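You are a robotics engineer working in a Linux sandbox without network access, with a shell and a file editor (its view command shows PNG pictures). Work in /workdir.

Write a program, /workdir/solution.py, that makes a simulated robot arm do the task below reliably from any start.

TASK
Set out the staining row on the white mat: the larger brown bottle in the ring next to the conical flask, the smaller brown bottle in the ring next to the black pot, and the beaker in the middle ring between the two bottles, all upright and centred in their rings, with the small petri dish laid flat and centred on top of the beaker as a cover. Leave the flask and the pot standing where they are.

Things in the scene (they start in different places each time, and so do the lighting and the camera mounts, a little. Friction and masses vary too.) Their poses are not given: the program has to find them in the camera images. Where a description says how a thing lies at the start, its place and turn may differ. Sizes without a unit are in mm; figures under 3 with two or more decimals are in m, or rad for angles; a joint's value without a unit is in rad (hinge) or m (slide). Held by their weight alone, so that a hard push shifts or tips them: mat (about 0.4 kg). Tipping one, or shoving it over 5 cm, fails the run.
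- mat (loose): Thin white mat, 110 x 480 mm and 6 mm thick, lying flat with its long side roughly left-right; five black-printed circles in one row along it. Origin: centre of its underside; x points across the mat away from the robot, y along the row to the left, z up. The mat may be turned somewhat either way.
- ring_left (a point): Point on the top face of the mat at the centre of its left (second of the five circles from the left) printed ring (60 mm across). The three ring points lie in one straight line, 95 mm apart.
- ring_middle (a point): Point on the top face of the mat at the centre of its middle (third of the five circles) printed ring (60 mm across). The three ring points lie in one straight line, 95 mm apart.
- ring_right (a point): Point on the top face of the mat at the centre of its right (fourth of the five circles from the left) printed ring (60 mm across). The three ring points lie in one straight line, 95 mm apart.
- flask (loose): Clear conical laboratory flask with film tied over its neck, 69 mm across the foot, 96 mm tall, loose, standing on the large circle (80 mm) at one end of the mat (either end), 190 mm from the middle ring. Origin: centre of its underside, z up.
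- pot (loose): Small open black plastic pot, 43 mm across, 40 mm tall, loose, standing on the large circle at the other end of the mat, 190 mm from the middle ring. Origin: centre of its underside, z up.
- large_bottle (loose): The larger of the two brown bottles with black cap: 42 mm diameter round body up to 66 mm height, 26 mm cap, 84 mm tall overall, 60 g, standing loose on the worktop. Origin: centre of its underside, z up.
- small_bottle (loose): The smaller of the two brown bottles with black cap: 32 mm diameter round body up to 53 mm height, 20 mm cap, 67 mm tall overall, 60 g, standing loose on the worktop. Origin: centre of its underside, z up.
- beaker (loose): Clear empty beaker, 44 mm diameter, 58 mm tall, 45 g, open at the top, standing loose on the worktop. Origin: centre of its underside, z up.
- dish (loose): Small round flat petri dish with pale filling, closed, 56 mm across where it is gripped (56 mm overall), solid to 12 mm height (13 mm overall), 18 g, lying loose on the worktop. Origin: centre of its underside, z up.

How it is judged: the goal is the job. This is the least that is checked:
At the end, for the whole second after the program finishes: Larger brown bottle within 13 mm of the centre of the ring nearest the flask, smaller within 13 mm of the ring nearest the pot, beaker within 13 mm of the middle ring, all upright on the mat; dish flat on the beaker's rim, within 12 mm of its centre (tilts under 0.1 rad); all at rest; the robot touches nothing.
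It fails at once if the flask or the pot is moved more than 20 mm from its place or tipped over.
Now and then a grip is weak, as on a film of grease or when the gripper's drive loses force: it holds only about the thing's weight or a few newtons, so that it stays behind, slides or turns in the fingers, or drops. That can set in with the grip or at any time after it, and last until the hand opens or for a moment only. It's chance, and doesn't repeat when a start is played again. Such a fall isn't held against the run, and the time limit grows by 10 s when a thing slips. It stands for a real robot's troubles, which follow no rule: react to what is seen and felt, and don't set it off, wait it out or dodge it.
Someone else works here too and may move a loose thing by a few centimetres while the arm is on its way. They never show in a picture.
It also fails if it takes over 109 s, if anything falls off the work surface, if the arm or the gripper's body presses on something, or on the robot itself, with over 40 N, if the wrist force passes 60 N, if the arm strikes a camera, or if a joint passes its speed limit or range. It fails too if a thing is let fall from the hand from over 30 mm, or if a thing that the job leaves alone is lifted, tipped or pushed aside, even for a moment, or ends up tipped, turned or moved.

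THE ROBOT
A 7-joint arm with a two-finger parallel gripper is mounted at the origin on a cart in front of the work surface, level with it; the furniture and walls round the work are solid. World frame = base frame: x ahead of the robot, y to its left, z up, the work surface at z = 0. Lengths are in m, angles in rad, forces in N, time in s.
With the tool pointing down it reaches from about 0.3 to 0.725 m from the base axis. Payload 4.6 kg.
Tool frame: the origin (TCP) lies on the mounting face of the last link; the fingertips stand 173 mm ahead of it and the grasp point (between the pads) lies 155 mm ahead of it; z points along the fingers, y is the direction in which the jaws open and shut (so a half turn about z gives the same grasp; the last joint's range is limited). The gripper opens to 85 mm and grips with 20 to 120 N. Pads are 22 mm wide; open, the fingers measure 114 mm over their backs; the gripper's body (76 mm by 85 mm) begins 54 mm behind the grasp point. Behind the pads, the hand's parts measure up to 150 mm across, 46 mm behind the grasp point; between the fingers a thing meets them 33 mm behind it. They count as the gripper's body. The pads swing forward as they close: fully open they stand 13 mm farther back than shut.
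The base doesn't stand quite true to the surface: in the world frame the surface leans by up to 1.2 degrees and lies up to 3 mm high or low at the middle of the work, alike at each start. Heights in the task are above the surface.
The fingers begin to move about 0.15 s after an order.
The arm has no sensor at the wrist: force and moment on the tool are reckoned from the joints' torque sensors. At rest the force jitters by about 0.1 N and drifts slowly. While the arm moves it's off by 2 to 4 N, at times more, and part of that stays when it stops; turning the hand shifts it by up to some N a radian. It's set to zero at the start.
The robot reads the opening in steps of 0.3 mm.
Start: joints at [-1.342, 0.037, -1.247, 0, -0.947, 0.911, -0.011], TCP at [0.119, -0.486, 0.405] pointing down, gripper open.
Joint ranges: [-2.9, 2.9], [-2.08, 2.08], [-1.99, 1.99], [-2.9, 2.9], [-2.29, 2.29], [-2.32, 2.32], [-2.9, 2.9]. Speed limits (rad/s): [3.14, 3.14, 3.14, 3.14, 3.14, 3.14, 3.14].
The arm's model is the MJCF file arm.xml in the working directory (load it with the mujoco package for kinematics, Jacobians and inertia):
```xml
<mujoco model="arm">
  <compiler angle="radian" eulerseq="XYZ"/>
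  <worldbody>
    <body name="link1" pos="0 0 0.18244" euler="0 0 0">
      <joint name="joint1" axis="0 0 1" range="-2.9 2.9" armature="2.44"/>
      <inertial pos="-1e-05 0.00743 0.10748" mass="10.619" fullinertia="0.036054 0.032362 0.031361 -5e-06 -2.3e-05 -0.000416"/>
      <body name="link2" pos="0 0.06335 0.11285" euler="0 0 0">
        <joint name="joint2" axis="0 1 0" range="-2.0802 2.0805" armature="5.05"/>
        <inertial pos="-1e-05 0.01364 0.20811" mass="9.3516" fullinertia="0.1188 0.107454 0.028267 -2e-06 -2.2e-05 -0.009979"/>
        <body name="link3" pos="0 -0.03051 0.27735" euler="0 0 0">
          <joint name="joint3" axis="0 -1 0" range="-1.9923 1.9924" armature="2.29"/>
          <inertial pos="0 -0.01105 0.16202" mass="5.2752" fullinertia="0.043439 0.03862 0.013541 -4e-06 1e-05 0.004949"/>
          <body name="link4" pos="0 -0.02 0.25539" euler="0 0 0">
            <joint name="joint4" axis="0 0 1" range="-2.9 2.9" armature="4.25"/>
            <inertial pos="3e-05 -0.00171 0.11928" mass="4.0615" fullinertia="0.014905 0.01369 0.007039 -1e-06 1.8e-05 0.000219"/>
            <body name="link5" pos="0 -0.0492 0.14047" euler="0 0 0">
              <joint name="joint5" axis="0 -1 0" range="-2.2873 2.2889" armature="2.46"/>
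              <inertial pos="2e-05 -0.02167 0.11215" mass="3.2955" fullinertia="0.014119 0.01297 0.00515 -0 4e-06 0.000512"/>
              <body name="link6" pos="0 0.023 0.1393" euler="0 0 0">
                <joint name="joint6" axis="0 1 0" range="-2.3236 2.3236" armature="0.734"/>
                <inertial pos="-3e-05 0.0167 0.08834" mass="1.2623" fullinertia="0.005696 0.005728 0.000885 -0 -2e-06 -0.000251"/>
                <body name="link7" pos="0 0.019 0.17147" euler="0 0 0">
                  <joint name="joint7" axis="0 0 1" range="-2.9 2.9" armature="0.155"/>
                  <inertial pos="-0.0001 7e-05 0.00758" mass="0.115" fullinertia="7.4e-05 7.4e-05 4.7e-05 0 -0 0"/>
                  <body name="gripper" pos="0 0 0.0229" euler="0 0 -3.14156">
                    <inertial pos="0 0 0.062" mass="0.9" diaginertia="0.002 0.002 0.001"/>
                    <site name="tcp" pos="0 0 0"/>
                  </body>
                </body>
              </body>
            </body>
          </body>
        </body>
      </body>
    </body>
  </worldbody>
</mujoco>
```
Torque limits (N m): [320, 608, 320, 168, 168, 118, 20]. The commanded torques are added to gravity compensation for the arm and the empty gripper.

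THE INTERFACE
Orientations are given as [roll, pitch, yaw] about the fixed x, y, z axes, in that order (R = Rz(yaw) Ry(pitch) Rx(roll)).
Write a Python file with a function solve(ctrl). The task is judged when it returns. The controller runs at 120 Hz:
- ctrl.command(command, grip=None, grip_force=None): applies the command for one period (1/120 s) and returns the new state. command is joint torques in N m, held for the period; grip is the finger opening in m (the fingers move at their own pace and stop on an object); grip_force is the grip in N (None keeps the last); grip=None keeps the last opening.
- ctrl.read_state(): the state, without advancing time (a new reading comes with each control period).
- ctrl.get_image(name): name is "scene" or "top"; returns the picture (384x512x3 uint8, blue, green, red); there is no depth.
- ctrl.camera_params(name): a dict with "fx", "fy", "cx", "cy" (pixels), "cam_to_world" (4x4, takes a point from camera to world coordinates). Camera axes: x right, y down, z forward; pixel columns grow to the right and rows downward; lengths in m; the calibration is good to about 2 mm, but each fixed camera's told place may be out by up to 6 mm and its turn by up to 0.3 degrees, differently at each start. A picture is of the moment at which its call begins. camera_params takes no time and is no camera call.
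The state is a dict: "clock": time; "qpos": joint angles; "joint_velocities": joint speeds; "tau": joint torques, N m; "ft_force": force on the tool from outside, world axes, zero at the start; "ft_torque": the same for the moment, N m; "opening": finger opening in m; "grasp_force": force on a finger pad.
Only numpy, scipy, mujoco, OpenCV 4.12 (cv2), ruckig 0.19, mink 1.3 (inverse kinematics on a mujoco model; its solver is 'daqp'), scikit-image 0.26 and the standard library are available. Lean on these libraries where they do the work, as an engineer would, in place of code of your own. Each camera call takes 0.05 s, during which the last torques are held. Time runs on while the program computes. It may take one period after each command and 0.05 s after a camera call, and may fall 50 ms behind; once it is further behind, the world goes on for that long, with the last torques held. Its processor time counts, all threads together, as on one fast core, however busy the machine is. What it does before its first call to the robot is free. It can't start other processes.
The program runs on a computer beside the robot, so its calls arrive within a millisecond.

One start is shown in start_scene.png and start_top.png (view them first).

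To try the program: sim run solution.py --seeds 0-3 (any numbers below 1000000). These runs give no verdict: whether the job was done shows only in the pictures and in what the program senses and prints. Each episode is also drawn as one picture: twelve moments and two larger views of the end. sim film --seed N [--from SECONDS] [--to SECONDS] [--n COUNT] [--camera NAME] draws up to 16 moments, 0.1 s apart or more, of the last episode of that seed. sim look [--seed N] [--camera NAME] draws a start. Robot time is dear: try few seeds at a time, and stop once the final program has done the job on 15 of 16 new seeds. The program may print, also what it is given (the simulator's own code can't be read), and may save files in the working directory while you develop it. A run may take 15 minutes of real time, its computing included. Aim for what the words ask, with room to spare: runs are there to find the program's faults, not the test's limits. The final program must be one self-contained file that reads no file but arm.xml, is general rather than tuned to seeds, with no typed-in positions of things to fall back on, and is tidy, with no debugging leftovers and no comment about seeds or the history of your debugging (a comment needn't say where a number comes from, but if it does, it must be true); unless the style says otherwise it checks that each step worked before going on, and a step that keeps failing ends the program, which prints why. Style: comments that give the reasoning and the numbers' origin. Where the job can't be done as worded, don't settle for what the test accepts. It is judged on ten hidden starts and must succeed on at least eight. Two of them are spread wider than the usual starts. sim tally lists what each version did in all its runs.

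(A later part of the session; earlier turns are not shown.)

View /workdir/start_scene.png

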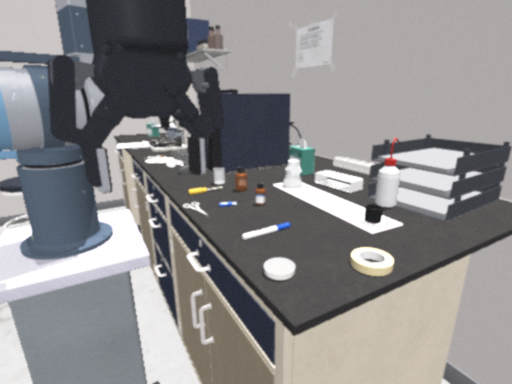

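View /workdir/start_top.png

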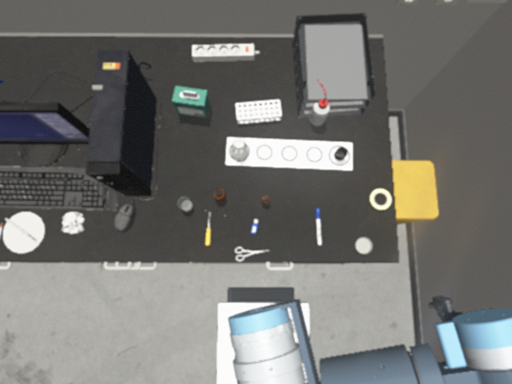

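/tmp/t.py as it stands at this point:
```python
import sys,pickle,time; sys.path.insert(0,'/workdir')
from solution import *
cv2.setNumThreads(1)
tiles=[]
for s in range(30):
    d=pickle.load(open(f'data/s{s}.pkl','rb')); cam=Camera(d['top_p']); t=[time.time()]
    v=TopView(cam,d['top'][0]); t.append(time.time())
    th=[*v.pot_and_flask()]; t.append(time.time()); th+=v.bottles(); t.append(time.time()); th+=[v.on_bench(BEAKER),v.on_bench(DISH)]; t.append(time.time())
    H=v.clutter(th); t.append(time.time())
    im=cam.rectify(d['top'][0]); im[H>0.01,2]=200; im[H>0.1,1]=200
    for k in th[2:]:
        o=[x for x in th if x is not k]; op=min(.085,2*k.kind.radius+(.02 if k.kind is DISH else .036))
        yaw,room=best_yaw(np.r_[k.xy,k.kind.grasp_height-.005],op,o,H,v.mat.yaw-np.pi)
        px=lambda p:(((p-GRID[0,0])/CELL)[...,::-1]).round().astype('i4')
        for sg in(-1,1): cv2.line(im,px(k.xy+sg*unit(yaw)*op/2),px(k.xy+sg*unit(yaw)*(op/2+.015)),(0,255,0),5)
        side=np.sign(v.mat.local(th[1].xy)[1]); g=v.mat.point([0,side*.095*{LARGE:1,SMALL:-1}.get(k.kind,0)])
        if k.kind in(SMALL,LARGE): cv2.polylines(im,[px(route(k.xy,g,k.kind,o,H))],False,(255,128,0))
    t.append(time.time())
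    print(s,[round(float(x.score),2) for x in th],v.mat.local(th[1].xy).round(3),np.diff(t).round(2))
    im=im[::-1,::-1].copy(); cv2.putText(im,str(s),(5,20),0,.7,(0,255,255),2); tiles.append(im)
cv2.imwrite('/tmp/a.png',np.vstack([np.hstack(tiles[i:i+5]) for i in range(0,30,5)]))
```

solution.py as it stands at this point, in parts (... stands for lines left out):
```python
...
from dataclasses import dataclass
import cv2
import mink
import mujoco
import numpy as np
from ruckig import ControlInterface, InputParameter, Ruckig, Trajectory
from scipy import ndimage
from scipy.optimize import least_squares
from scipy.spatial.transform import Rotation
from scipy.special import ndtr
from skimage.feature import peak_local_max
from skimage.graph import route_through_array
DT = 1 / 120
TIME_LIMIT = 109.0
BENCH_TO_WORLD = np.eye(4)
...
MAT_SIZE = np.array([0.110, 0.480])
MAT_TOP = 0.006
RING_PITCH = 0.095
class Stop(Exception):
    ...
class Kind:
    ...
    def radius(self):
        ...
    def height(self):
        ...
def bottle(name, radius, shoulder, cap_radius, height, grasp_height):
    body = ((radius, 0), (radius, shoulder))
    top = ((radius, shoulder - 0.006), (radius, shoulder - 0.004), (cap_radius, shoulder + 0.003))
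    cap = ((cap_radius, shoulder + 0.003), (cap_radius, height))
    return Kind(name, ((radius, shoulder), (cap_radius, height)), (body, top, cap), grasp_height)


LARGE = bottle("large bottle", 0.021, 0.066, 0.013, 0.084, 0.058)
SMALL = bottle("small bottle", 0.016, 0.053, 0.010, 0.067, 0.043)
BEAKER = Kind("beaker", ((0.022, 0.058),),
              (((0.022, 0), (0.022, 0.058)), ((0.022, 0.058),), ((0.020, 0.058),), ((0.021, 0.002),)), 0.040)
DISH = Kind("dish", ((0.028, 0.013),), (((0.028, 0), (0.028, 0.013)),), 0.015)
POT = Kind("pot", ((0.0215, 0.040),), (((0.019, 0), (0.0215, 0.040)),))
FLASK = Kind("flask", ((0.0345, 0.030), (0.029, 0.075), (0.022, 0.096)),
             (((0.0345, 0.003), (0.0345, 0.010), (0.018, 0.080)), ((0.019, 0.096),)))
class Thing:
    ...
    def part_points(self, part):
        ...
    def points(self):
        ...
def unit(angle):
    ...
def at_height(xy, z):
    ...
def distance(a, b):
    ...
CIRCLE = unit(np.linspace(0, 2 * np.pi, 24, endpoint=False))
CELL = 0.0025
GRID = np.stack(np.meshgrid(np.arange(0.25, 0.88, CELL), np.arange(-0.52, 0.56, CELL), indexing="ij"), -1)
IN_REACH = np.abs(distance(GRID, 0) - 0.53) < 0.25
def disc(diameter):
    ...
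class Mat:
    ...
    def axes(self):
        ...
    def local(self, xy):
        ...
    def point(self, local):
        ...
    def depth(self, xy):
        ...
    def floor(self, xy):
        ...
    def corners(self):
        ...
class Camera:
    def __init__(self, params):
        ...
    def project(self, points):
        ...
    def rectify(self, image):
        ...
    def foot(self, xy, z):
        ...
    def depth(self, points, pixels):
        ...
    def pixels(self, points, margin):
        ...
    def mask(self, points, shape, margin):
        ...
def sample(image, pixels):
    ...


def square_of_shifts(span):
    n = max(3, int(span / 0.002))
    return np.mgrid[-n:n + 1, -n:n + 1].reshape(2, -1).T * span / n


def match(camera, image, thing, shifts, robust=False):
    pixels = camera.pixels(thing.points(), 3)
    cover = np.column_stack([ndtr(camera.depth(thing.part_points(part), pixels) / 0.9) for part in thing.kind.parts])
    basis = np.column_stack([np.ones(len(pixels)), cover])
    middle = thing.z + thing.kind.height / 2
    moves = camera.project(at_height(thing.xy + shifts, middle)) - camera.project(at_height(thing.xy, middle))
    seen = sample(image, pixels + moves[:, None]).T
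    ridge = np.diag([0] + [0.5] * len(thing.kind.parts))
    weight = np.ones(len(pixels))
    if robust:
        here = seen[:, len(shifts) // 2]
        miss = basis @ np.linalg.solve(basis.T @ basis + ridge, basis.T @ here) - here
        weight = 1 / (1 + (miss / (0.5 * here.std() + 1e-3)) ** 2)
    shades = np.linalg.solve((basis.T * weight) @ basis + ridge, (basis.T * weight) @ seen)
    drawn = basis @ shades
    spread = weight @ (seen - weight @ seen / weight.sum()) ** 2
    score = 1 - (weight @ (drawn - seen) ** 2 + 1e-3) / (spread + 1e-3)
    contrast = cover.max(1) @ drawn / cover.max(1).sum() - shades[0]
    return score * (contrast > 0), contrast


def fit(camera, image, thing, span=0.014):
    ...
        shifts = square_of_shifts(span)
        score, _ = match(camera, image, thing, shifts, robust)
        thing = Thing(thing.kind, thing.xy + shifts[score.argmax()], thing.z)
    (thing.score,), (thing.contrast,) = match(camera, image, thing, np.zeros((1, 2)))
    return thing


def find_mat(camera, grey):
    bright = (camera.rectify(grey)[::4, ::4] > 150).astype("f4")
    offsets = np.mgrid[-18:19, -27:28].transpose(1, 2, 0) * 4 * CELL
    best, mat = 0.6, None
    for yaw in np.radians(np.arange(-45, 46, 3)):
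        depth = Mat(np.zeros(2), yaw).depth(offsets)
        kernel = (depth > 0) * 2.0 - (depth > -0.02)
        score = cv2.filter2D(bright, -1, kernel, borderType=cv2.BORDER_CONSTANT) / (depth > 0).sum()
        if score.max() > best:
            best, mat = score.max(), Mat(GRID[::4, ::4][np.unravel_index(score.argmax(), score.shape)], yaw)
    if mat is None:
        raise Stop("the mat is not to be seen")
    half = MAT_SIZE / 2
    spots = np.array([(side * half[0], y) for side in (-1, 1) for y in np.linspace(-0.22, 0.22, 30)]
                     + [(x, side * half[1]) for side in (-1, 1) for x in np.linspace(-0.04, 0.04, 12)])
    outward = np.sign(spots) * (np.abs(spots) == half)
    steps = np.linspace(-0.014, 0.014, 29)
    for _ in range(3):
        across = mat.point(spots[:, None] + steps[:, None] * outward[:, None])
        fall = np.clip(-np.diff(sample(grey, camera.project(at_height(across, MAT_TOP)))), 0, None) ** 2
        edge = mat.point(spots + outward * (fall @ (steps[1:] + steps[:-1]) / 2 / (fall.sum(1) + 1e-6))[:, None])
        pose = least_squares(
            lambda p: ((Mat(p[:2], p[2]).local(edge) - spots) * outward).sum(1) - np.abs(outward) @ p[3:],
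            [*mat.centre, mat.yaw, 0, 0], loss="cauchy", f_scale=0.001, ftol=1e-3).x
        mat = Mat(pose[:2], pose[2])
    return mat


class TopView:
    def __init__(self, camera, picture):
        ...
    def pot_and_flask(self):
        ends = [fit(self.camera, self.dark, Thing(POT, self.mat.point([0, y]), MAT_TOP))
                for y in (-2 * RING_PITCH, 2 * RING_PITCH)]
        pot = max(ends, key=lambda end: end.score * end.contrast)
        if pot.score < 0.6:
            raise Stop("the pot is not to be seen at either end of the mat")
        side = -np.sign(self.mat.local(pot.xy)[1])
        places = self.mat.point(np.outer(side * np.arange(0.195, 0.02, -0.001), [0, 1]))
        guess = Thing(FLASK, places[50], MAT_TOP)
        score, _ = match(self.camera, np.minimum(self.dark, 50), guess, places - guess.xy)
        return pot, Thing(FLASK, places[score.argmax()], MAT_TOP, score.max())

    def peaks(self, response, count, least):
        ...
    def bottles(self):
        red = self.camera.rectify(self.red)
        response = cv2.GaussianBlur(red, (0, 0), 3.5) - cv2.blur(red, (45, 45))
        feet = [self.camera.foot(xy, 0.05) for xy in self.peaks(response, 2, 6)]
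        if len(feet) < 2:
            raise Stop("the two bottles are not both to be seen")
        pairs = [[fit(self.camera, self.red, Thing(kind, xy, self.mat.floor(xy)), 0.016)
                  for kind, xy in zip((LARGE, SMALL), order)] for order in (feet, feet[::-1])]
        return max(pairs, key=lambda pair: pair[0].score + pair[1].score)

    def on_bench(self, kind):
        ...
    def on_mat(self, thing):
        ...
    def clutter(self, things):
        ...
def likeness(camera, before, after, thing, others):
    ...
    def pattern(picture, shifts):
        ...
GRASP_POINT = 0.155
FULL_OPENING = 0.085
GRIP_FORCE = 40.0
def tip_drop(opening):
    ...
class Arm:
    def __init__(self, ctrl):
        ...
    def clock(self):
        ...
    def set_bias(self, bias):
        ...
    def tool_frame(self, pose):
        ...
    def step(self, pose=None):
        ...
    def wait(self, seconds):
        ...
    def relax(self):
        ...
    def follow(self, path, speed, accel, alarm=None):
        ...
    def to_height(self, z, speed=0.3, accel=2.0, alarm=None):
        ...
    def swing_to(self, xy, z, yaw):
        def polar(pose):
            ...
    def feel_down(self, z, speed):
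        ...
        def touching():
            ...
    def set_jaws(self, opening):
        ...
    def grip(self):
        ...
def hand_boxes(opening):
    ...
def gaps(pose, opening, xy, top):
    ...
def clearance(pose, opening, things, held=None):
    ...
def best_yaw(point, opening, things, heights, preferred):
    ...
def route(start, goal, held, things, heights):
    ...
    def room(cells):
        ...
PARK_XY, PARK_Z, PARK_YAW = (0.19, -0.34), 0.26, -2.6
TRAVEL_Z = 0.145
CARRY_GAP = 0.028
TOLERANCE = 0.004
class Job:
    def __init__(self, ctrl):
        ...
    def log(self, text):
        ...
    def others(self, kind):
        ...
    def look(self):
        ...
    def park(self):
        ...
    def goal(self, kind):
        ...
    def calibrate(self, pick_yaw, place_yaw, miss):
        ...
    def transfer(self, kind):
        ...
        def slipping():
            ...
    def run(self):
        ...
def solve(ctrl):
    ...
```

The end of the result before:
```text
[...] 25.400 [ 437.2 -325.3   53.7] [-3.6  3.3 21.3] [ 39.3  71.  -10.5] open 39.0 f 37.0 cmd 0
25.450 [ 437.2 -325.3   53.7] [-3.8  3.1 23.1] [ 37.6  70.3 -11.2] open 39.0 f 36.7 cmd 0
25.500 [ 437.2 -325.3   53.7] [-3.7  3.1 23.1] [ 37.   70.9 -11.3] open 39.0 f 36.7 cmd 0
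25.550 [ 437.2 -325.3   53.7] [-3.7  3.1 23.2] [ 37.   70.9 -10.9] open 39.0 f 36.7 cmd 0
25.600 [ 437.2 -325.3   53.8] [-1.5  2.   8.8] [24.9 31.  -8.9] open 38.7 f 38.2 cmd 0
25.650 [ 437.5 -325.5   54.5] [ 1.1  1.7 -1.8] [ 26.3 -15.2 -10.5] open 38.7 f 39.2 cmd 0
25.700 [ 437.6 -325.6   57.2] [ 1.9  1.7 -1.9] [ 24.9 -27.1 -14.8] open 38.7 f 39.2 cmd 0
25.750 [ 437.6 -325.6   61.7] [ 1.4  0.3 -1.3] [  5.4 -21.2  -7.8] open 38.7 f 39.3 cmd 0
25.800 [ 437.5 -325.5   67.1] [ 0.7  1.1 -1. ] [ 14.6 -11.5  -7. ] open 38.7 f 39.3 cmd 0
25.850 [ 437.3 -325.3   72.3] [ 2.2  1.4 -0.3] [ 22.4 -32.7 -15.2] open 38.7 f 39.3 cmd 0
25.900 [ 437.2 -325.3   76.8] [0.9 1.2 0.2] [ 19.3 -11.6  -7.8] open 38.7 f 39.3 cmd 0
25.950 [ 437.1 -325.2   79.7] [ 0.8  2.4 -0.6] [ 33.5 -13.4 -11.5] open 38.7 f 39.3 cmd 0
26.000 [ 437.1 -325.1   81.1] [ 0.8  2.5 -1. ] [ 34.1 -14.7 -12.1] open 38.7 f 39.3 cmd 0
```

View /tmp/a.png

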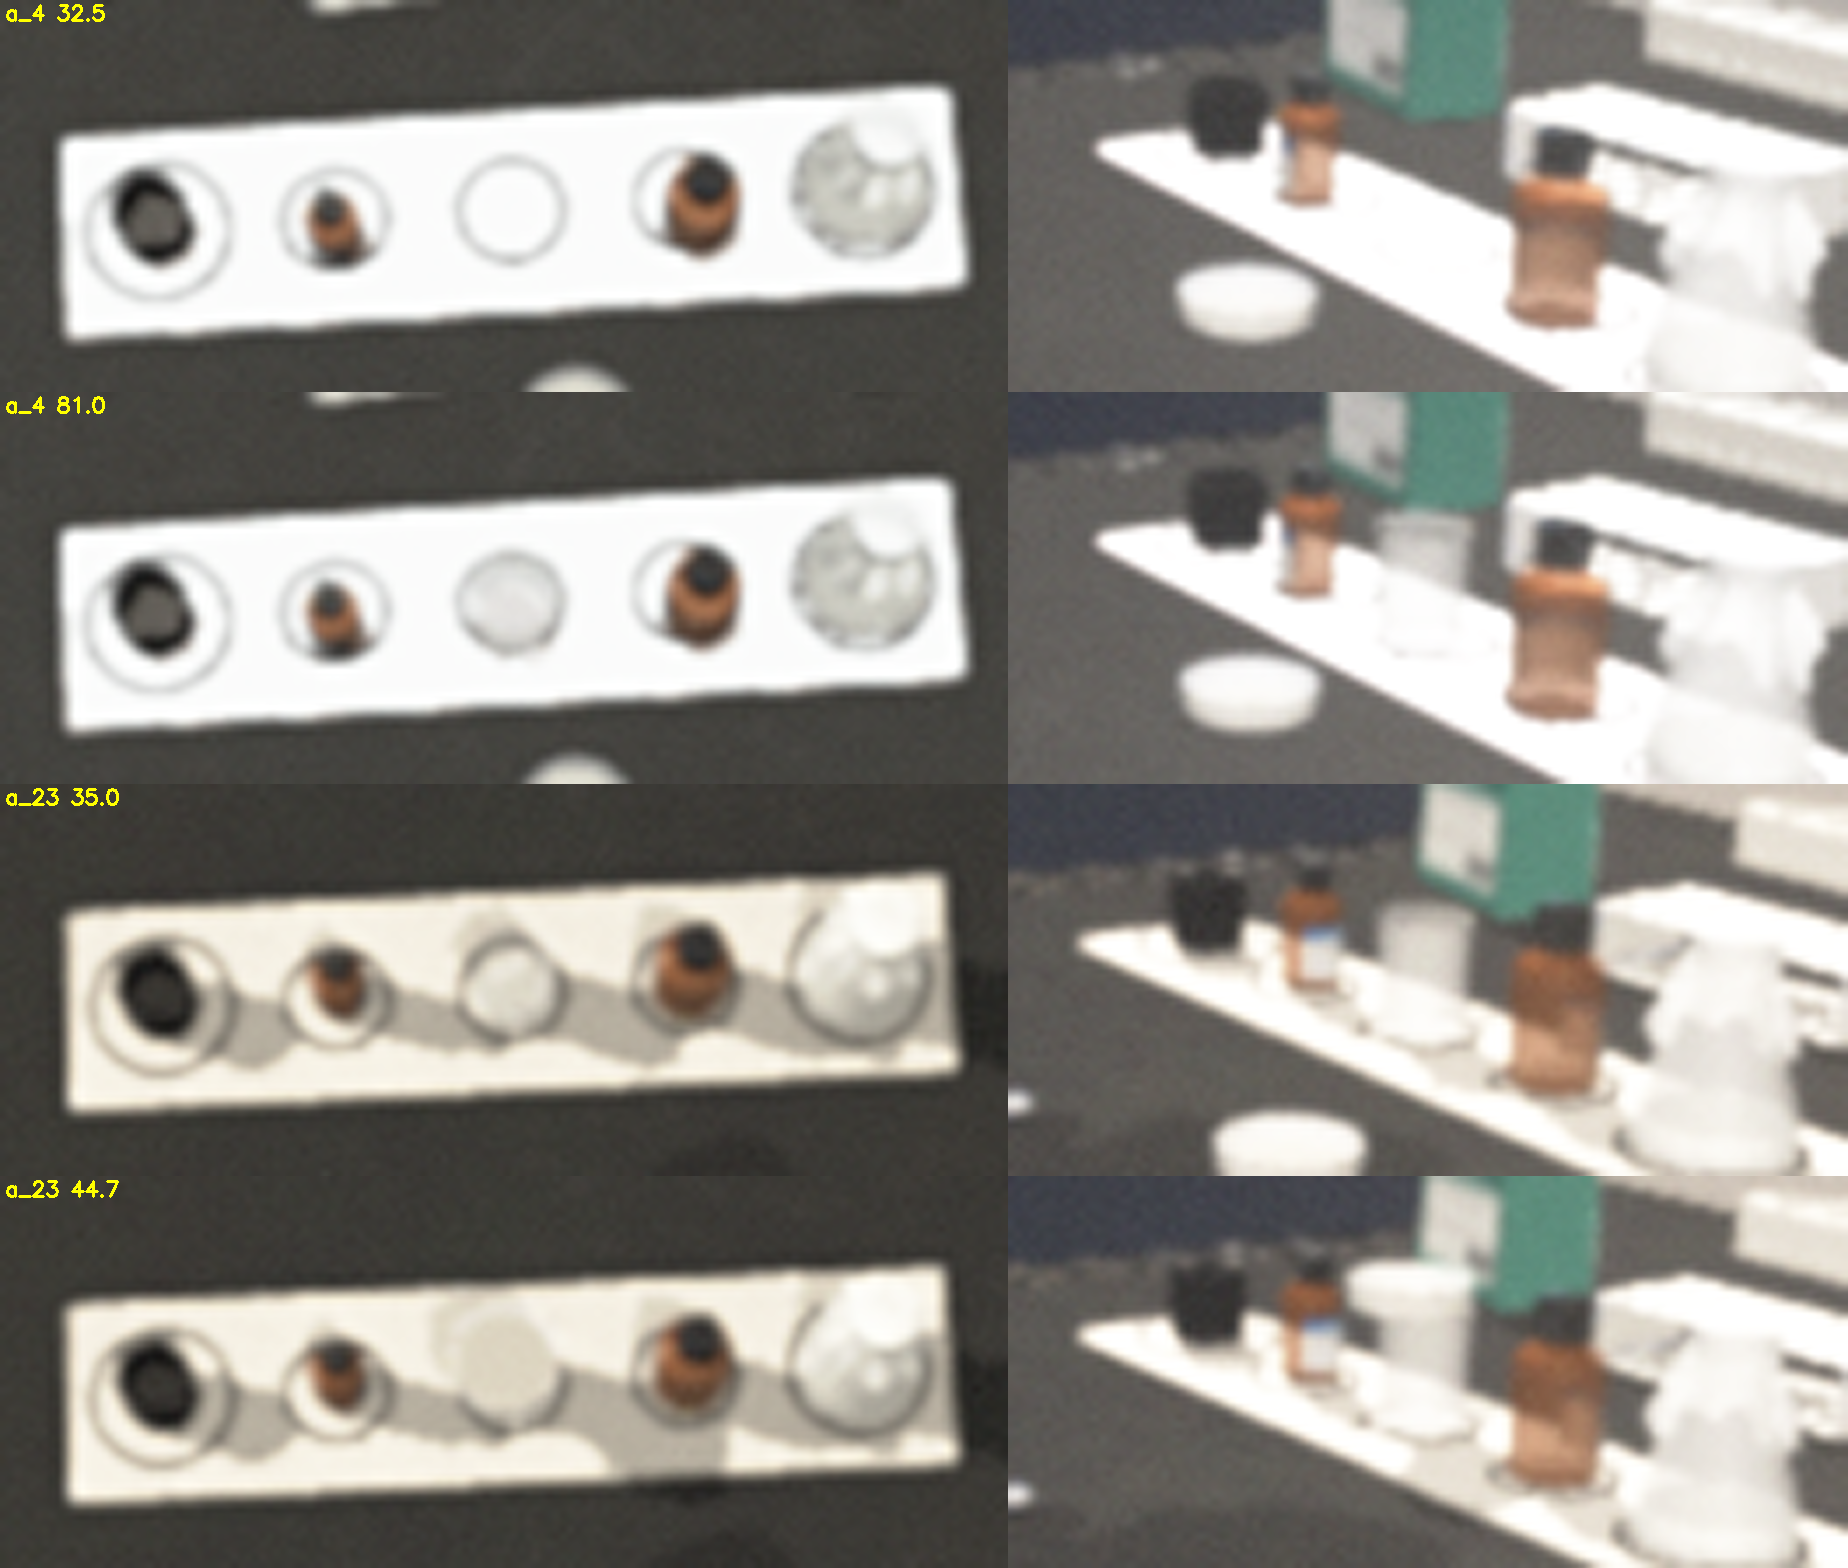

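```bash
cd /workdir; sim film --seed 4 --from 80 --to 81 --n 1 --camera top; cat > /tmp/t.py <<'E'
import sys,pickle,time; sys.path.insert(0,'/workdir')
from solution import *
np.set_printoptions(precision=1,suppress=True,linewidth=200)
def mfit(cam,img,thing,shrink,span=.02):
    for span in (span,.003,.001):
        shifts=square_of_shifts(span)
        pixels=cam.pixels(thing.points(),3)
        D=np.column_stack([cam.depth(thing.part_points(p),pixels) for p in thing.kind.parts])
        sil=ndtr((D.max(1)-shrink)/.9)
        B=np.column_stack([np.ones(len(pixels)),sil,sil*ndtr(D[:,1]/.9),sil*ndtr(D[:,2]/.9)])
        mid=thing.z+thing.kind.height/2
        mv=cam.project(at_height(thing.xy+shifts,mid))-cam.project(at_height(thing.xy,mid))
        seen=sample(img,pixels+mv[:,None]).transpose(1,0,2); N,S,C=seen.shape; seen=seen.reshape(N,-1)
        c=np.linalg.solve(B.T@B+np.diag([0,.5,.5,.5]),B.T@seen)
        r=((B@c-seen)**2).sum(0).reshape(S,C).sum(1); v=((seen-seen.mean(0))**2).sum(0).reshape(S,C).sum(1)
        sc=1-r/v; thing=Thing(thing.kind,thing.xy+shifts[sc.argmax()],thing.z,sc.max())
    return thing
tiles=[]
for f,k,ys in (('a_4',1,[(SMALL,.095)]),('a_4',3,[(SMALL,.095),(LARGE,-.1)]),('a_23',2,[(SMALL,.095),(LARGE,-.095)])):
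    d=pickle.load(open(f'runs/{f}.pkl','rb')); cam=Camera(d['top_p']); im=[x[2] for x in d['ims'] if x[1]=='top'][k]
    v=TopView(cam,im); P=v.picture
    for kind,y in ys:
        print(f,k,kind.name)
        for name,img in (('rgb',P),('red+clipB',np.dstack([v.red*2,np.minimum(P[...,0],150)])),('red+clipG',np.dstack([v.red*1.5,np.minimum(v.grey,160)]))):
            for sh in (0,.5,1):
                o=[mfit(cam,img,Thing(kk,v.mat.point([0,y]),MAT_TOP),sh) for kk in (kind,LARGE if kind is SMALL else SMALL)]
                print('  ',name,sh,v.mat.local(o[0].xy)*1000,round(o[0].score,3),'other',round(o[1].score,3))
        t=mfit(cam,P,Thing(kind,v.mat.point([0,y]),MAT_TOP),.5)
        c=cam.project(np.r_[t.xy,.04]).astype(int); z=12
        tile=cv2.resize(im[c[1]-16:c[1]+16,c[0]-14:c[0]+14],None,fx=z,fy=z,interpolation=cv2.INTER_CUBIC)
        for pts in [t.part_points(p) for p in kind.parts]+[at_height(v.mat.point([0,np.sign(y)*.095])+.03*CIRCLE,MAT_TOP)]:
            cv2.polylines(tile,[cv2.convexHull(((cam.project(pts)-c+[14.5,16.5])*z).astype('i4'))],True,(0,255,0))
        tiles.append(tile)
cv2.imwrite('/tmp/a.png',np.hstack(tiles))
E
python3 /tmp/t.py
```

View /tmp/a.png

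```text
picture: /workdir/pics/part_0_4.png
a_4 1 small bottle
   rgb 0 [-8.9 85.9] 0.901 other 0.813
   rgb 0.5 [-8.9 85.9] 0.933 other 0.825
   rgb 1 [-8.9 86.2] 0.914 other 0.844
   red+clipB 0 [-16.2  85.7] 0.782 other 0.797
   red+clipB 0.5 [-11.2  86.5] 0.816 other 0.796
   red+clipB 1 [-9.2 86.9] 0.885 other 0.795
   red+clipG 0 [-12.2  86.5] 0.71 other 0.719
   red+clipG 0.5 [-9.2 86.9] 0.803 other 0.715
   red+clipG 1 [-8.9 86.9] 0.883 other 0.718
a_4 3 small bottle
   rgb 0 [-16.   92.7] 0.832 other 0.778
   rgb 0.5 [-14.6  92.8] 0.905 other 0.804
   rgb 1 [-14.3  92.8] 0.931 other 0.835
   red+clipB 0 [-21.3  91. ] 0.8 other 0.689
   red+clipB 0.5 [-19.9  91.3] 0.821 other 0.717
   red+clipB 1 [-14.6  92.4] 0.883 other 0.758
   red+clipG 0 [-21.3  91.3] 0.726 other 0.637
   red+clipG 0.5 [-14.6  92.4] 0.777 other 0.667
   red+clipG 1 [-13.6  92.8] 0.875 other 0.708
a_4 3 large bottle
   rgb 0 [-15.4 -98.9] 0.879 other 0.882
   rgb 0.5 [-14.7 -99.2] 0.939 other 0.769
   rgb 1 [-14.3 -99.6] 0.958 other 0.629
   red+clipB 0 [-21.  -97.7] 0.792 other 0.929
   red+clipB 0.5 [-16.7 -98.9] 0.829 other 0.88
   red+clipB 1 [-14.3 -99.6] 0.901 other 0.774
   red+clipG 0 [-16.4 -98.9] 0.752 other 0.921
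   red+clipG 0.5 [-14.7 -99.2] 0.831 other 0.863
   red+clipG 1 [-14.  -99.6] 0.907 other 0.749
a_23 2 small bottle
   rgb 0 [-0.6 90.7] 0.758 other 0.743
   rgb 0.5 [ 0. 91.] 0.782 other 0.746
   rgb 1 [ 0.7 91.3] 0.776 other 0.747
   red+clipB 0 [-4.  90.9] 0.858 other 0.851
   red+clipB 0.5 [-1.9 91.5] 0.88 other 0.847
   red+clipB 1 [-0.2 91.7] 0.903 other 0.849
   red+clipG 0 [-4.  90.3] 0.834 other 0.834
   red+clipG 0.5 [-1.6 90.8] 0.863 other 0.829
   red+clipG 1 [-0.3 91. ] 0.898 other 0.837
a_23 2 large bottle
   rgb 0 [ -7.8 -96.8] 0.791 other 0.72
   rgb 0.5 [ -6.5 -97.2] 0.793 other 0.642
   rgb 1 [ -5.9 -97.6] 0.773 other 0.54
   red+clipB 0 [ -9.4 -95.7] 0.837 other 0.819
   red+clipB 0.5 [ -7.1 -96.5] 0.851 other 0.752
   red+clipB 1 [ -5.2 -97. ] 0.865 other 0.647
   red+clipG 0 [ -8.5 -96.4] 0.806 other 0.813
   red+clipG 0.5 [ -6.5 -97.2] 0.829 other 0.752
   red+clipG 1 [ -5.2 -97.6] 0.852 other 0.657
```

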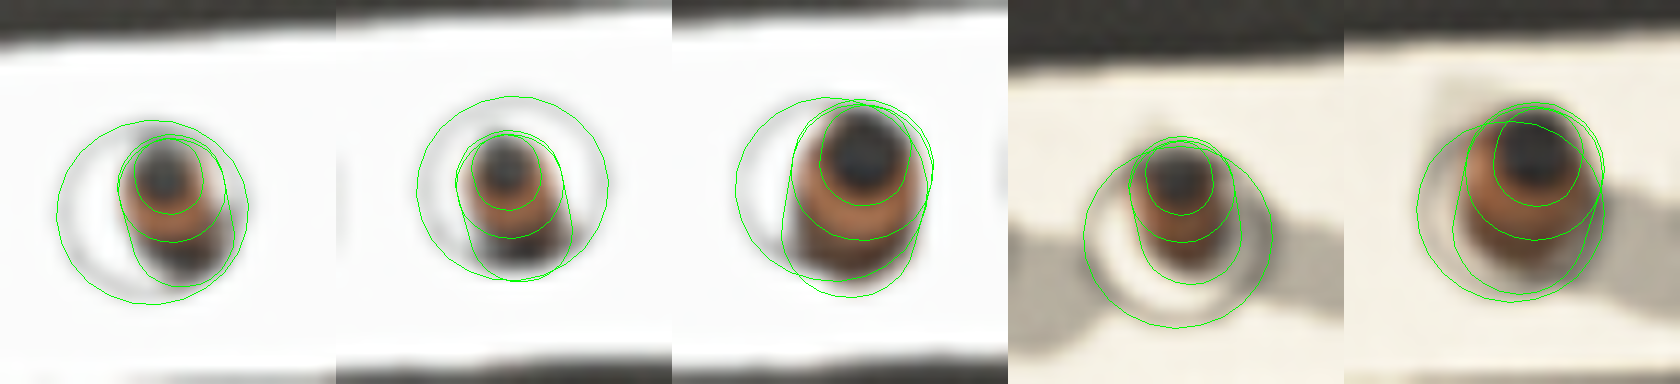

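```bash
cd /workdir; python3 - <<'E'
s=open('solution.py').read()
a=s.index('def match('); b=s.index('def find_mat(')
s=s[:a]+'''def match(camera, image, thing, shifts, bloom=0.0, robust=False):
    pixels = camera.pixels(thing.points(), 3)
    depths = np.column_stack([camera.depth(thing.part_points(part), pixels) for part in thing.kind.parts])
    outline = ndtr((depths.max(1) - bloom) / 0.9)
    basis = np.column_stack([np.ones(len(pixels)), outline, outline[:, None] * ndtr(depths[:, 1:] / 0.9)])
    middle = np.r_[thing.xy, thing.z + thing.kind.height / 2]
    moves = camera.project(middle + shifts) - camera.project(middle)
    seen = np.atleast_3d(sample(image, pixels + moves[:, None]))
    ridge = np.diag([0] + [0.5] * len(thing.kind.parts))
    weight = np.ones(len(pixels))
    if robust:
        here = seen[len(shifts) // 2]
        miss = basis @ np.linalg.solve(basis.T @ basis + ridge, basis.T @ here) - here
        weight = 1 / (1 + 4 * (miss ** 2).sum(1) / (here.var(0).sum() + 1e-3))
    shades = np.linalg.solve((basis.T * weight) @ basis + ridge, basis.T * weight) @ seen
    drawn = basis @ shades
    spread = (weight @ (seen - (weight @ seen)[:, None] / weight.sum()) ** 2).sum(1)
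    score = 1 - ((weight @ (drawn - seen) ** 2).sum(1) + 1e-3) / (spread + 1e-3)
    contrast = drawn[..., 0] @ outline / outline.sum() - shades[:, 0, 0]
    return score * (contrast > 0), contrast


def fit(camera, image, thing, span=0.014, bloom=0.0):
    for span, robust in ((span, False), (0.003, True), (0.001, True)):
        shifts = square_of_shifts(span)
        score, _ = match(camera, image, thing, at_height(shifts, 0), bloom, robust)
        thing = Thing(thing.kind, thing.xy + shifts[score.argmax()], thing.z)
    (thing.score,), (thing.contrast,) = match(camera, image, thing, np.zeros((1, 3)), bloom)
    return thing


'''+s[b:]
s=s.replace('''    body = ((radius, 0), (radius, shoulder))
    top = ((radius, shoulder - 0.006), (radius, shoulder - 0.004), (cap_radius, shoulder + 0.003))
    cap = ((cap_radius, shoulder + 0.003), (cap_radius, height))
''','''    top = ((radius, shoulder - 0.4 * radius), (0.85 * radius, shoulder - 0.002), (cap_radius, shoulder))
    body = ((radius, 0), *top)
    cap = ((cap_radius, shoulder), (cap_radius, height))
''')
s=s.replace("places - guess.xy)","at_height(places - guess.xy, 0))")
s=s.replace('''        pairs = [[fit(self.camera, self.red, Thing(kind, xy, self.mat.floor(xy)), 0.016)
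                  for kind, xy in zip((LARGE, SMALL), order)] for order in (feet, feet[::-1])]
        return max(pairs, key=lambda pair: pair[0].score + pair[1].score)
''','''        pairs = [[self.bottle(kind, xy) for kind, xy in zip((LARGE, SMALL), order)] for order in (feet, feet[::-1])]
        return max(pairs, key=lambda pair: pair[0].score + pair[1].score)

    def bottle(self, kind, xy):
        if self.mat.depth(xy) < 0.02:
            return fit(self.camera, self.red, Thing(kind, xy, self.mat.floor(xy)), 0.016)
        image = np.dstack([np.clip(self.dark - 70, 0, None), 1.5 * self.red])
        return fit(self.camera, image, Thing(kind, xy, MAT_TOP), 0.016, bloom=1.0)
''')
open('solution.py','w').write(s)
E
cat > /tmp/t.py <<'E'
import sys,pickle,time; sys.path.insert(0,'/workdir')
from solution import *
np.set_printoptions(precision=1,suppress=True,linewidth=220)
for f,k in (('a_4',1),('a_4',3),('a_23',2)):
    d=pickle.load(open(f'runs/{f}.pkl','rb')); cam=Camera(d['top_p']); im=[x[2] for x in d['ims'] if x[1]=='top'][k]
    v=TopView(cam,im); print([(v.mat.local(b.xy)*1000,round(float(b.score),2)) for b in v.bottles()])
UP=Kind('f',((.0345,.096),),(((.029,.045),(.027,.07),(.018,.096)),))
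tiles=[];sc_=[]
for s in range(30):
    d=pickle.load(open(f'data/s{s}.pkl','rb')); cam=Camera(d['top_p']); side=Camera(d['scene_p'])
    v=TopView(cam,d['top'][0]); pot,fl=v.pot_and_flask(); sc_.append([b.score for b in v.bottles()])
    sg=-np.sign(v.mat.local(pot.xy)[1]); ys=np.arange(.19,.02,-.01)
    g=d['scene'][0].astype('f4').min(2)
    sh=np.mgrid[-4:5,0:1,-3:4].reshape(3,-1).T*.003
    A=[];B=[];C=[]
    dk=np.minimum(cv2.morphologyEx(v.dark,cv2.MORPH_OPEN,np.ones((3,3))),40)
    for y in ys:
        t=Thing(FLASK,v.mat.point([0,sg*y]),MAT_TOP)
        A.append(match(cam,dk,t,at_height(np.outer([-.003,0,.003],v.mat.axes()[1]),0))[0].max())
        px=side.pixels(Thing(UP,t.xy,MAT_TOP).points(),-1); mv=side.project(np.r_[t.xy,.07]+sh)-side.project(np.r_[t.xy,.07])
        B.append((sample(g,px+mv[:,None])>140).mean(1).max())
        C.append(match(side,g,t,sh)[0].max())
    print(s,round(abs(v.mat.local(fl.xy)[1])*1000)); [print('   ',(np.array(X)*100).astype(int)) for X in (A,B,C)]
    c=side.project(np.r_[fl.xy,.05]).astype(int); z=4
    tile=cv2.resize(d['scene'][0][c[1]-30:c[1]+30,c[0]-38:c[0]+38],None,fx=z,fy=z,interpolation=cv2.INTER_CUBIC)
    for part in FLASK.parts: cv2.polylines(tile,[cv2.convexHull(((side.project(fl.part_points(part))-c+[38.5,30.5])*z).astype('i4'))],True,(0,0,255))
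    cv2.putText(tile,str(s),(5,20),0,.7,(0,200,0),2); tiles.append(tile)
cv2.imwrite('/tmp/a.png',np.vstack([np.hstack(tiles[i:i+6]) for i in range(0,30,6)]))
print(np.mean(sc_,0)*100,np.min(sc_,0)*100)
E
python3 /tmp/t.py
```

View /tmp/a.png

```text
[(array([-238.8, -339.3]), 0.94), (array([-8.1, 87.1]), 0.93)]
[(array([-13.2, -99.8]), 0.95), (array([-13.4,  92.5]), 0.93)]
[(array([ -3.2, -98. ]), 0.86), (array([ 1.5, 91.1]), 0.9)]
0 123
    [ 0  0  9 12 12 23 63 74 40 18 12 10  3  0  0 10  0]
    [ 82  86  91  94  98 100 100 100 100  99  96  87  76  66  56  47  45]
    [ 1  0  1  3  7 18 21 29 37 40 35 23 15  9  5  4  4]
1 164
    [18 35 69 73 41 20 10  1  0  0  0  0  2  0  5  7  0]
    [98 98 96 91 88 85 82 82 79 75 63 49 37 24 12  3  6]
    [15 16  8  1  0  0  0  3  3  4  4  4  6  8  9  8  8]
2 120
    [10 18 24 30 35 30 41 48 38 21  9  3  0  0  1  7  2]
    [ 50  59  68  79  85  92  97 100  99  99  99  94  81  68  55  42  31]
    [ 0  0  0  0  2  6 18 25 29 34 37 33 24 18 14 11  8]
3 187
    [69 63 40 28 20  8  0  0  0 15 18  4  3  1  2  6  0]
    [99 99 98 89 81 73 66 60 56 57 57 57 58 60 60 52 42]
    [23 25 25  6  3  0  0  0  2  1  1  1  0  0  1  2  5]
4 188
    [64 57 35 17  7  0  0  0  0 19 18  0  0  2 13 14  4]
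    [100 100  98  97  95  94  94  94  96  95  92  90  86  73  61  48  36]
    [16 20 16 12  9  2  0  0  1  6 10 11 11 10  9 10 10]
5 187
    [73 65 37 22 15  4  0  0  0 19 23  6  2  0  7  9  0]
    [100 100  99  98  92  84  74  64  53  42  33  23  13   8   9   7   9]
    [47 45 40 35 25 12  9  7  6  6  6  7  9 10 12 13 13]
6 189
    [66 56 30 15  5  1  0  0  0 23 23  1  0  4 14 10  0]
    [100 100 100  93  80  67  51  40  25  15   8   9   7   9   9   9   9]
    [46 44 38 21 15 11  8  8  8  8  9  9  8 10 10 13 15]
7 182
    [70 82 41 13  8  3  0  0  0 22 22  2  0  3 12 10  0]
    [100 100 100  98  85  70  53  37  27  35  37  41  45  43  37  28  17]
    [30 35 37 36 22 15 10  7  1  2  2  2  4  5  7  9  9]
8 188
    [68 60 31 16  5  0  0  0  0 14 18  5  0  3 10 12  3]
    [100 100 100  98  94  82  69  59  45  36  24  15  10  12  20  29  39]
    [56 55 49 42 23 11 10  9  8  7  9  9 11 12 13 11 10]
9 188
    [70 59 30 14  5  2  0  0  0 16 16  2  0  2 10 10  1]
    [100  98  88  76  64  51  41  29  27  36  43  51  52  51  46  40  36]
    [41 32 16 11  9  8  9 10  9  9  7  5  3  2  1  2  2]
10 184
    [72 72 42 18  8  1  0  0  0 18 16  3  7  0  6  0  2]
    [100 100  99  94  90  84  80  76  72  68  65  68  70  72  76  78  82]
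    [33 34 27 16 16 14  9  5  3  4  5  6  6  6  6  7  7]
11 151
    [ 8 15 27 50 58 44 23 16 16  0  0  0  0  0 10 10  0]
    [74 86 95 99 98 99 98 99 93 83 74 61 50 40 32 37 45]
    [ 8 21 38 44 41 41 41 39 28 12  5  4  4  4  5  6  6]
12 189
    [75 58 28 17  6  3  0  0  0 21 21  1  0  5 10  6  0]
    [100 100  99  96  94  92  91  91  92  92  89  88  86  78  69  61  53]
    [10 10  6  3  2  0  1  4  1 11 12 12 11 10 11 13 14]
13 181
    [72 86 52 18  9  4  0  0  0 12 13  1  0  7 10  6  0]
    [100 100 100 100  96  86  75  63  50  37  24  16  16  16  19  25  32]
    [16 22 30 37 34 23 17 13 10  9  9  9  7  7  5  4  3]
14 189
    [56 44 24 29 21  2  0  0  0 17 17  3  2  1 11 10  0]
    [100 100 100 100  95  84  75  62  54  41  34  23  16  14  11  13  13]
    [48 44 43 38 25 12  6  5  5  5  5  8  9 12 12 12 14]
15 189
    [59 52 30 12  4  1  0  0  0 23 23  1  0  3 14 15  3]
    [100 100 100 100  98  92  79  68  54  43  32  21  11   6   6  10  18]
    [53 48 45 42 38 20 11  8  7  8  9  9 10 11 12 12 11]
16 188
    [70 62 32 15  8  4  0  0  0 14 19  5  1  7 11  8  0]
    [100 100  99  89  76  62  47  32  18  15  18  20  24  24  22  19  16]
    [36 41 41 29 19 14 11 11 11 11 11 10 10 10 11 12 13]
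17 170
    [19 61 87 56 17  8  5  0  0  0 15  2  0  5  9  5  0]
    [ 91  99 100  99 100  99  92  79  67  55  41  28  15  10   5   5   9]
    [39 50 47 44 39 38 24 13  8  7  6  6  7  8 10 11 11]
18 185
    [72 70 43 28 19  5  0  0  0 11 13  4  6  1  6  9  4]
    [100 100 100 100 100 100  96  91  87  78  70  62  54  48  43  35  34]
    [55 50 46 41 36 34 28 17  8  7  6  7  7  9 10 13 15]
19 190
    [68 58 34 18  8  2  0  0  0 12 11  0  0  1  7  7  2]
    [100  99  96  87  74  61  50  37  26  16  22  29  35  41  40  38  32]
    [57 54 49 31 16  8  5  3  0  0  0  0  0  1  1  1  2]
20 97
    [12  0  0  0  4  9  4  0  0 19 18  2  5  4  1  6  0]
    [100 100 100 100  99  96  93  89  84  77  72  68  63  59  54  51  46]
    [54 50 48 47 43 37 26 16 10  8  7  6  6  7  8  9 11]
21 191
    [73 59 27 12  7  0  0  0  0 20 21  3  0  3  9  8  0]
    [100 100  97  88  72  60  44  31  16  10   8   9   6   8   6   8   8]
    [38 37 31 21 13  9  7  9  9 12 14 15 16 15 16 16 16]
22 170
    [21 63 88 61 23 12  4  0  0  0 15  1  0  3 13  9  0]
    [100  99 100 100  99  97  93  92  86  77  67  51  37  25  16  14  25]
    [47 48 45 41 32 17  5  1  0  0  0  2  2  3  5  6  6]
23 183
    [29 28 18  4  2  0  0  0  0 20 22  7  2  1 10  9  0]
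    [100 100 100  98  94  90  86  75  59  47  35  22  12  10  16  23  28]
    [22 20 20 12 10 10 10  7  4  5  6  7  7  6  5  4  4]
24 166
    [16 36 80 74 30 14  5  0  0  0  3  4  1  0  6 10  0]
    [100 100 100 100  90  72  52  34  16   7  15  24  26  31  34  31  25]
    [29 38 40 43 27 12  6  6  5  4  2  1  1  1  2  4  8]
25 152
    [ 5 11 24 49 58 40 31 25 10 12 37 44 26  0  0  0  0]
    [86 97 99 99 99 95 91 87 83 79 77 76 75 76 78 80 80]
    [ 7 14 17 21 24 13  5  4  3  0  0  0  0  0  0  1  3]
26 188
    [71 60 25 15  9  4  0  0  0 19 21  1  0  6 11  9  1]
    [100 100 100  94  81  66  50  35  26  39  51  58  59  52  49  42  30]
    [55 52 47 29 11  7  7  9  8  6  3  2  3  3  3  1  1]
27 66
    [ 0  1  2  0  3  0  0  0  4 10 17 39 77 81 48 29 21]
    [ 54  57  60  66  72  78  85  91  96  98 100 100 100 100 100 100  98]
    [ 5  5  5  5  6  8 10 14 21 26 28 32 35 37 39 40 40]
28 189
    [70 55 28 14  6  2  0  0  0 15 18  5  0  4 15 13  0]
    [100 100  97  90  76  62  46  31  17   8   6   7  12  17  21  25  30]
    [17 19 21 18 13  8  6  7  9  9  8  8  8  8  9  9  8]
29 186
    [81 72 36 15  8  0  0  0  0 15 14  0  0  2  8  7  2]
    [100  94  90  85  81  78  78  77  75  62  50  36  26  19  19  18  18]
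    [17  7  2  1  1  2  0  0  0  0  0  3  9 17 20 21 16]
[93.9 92.7] [83.5 80.9]
```

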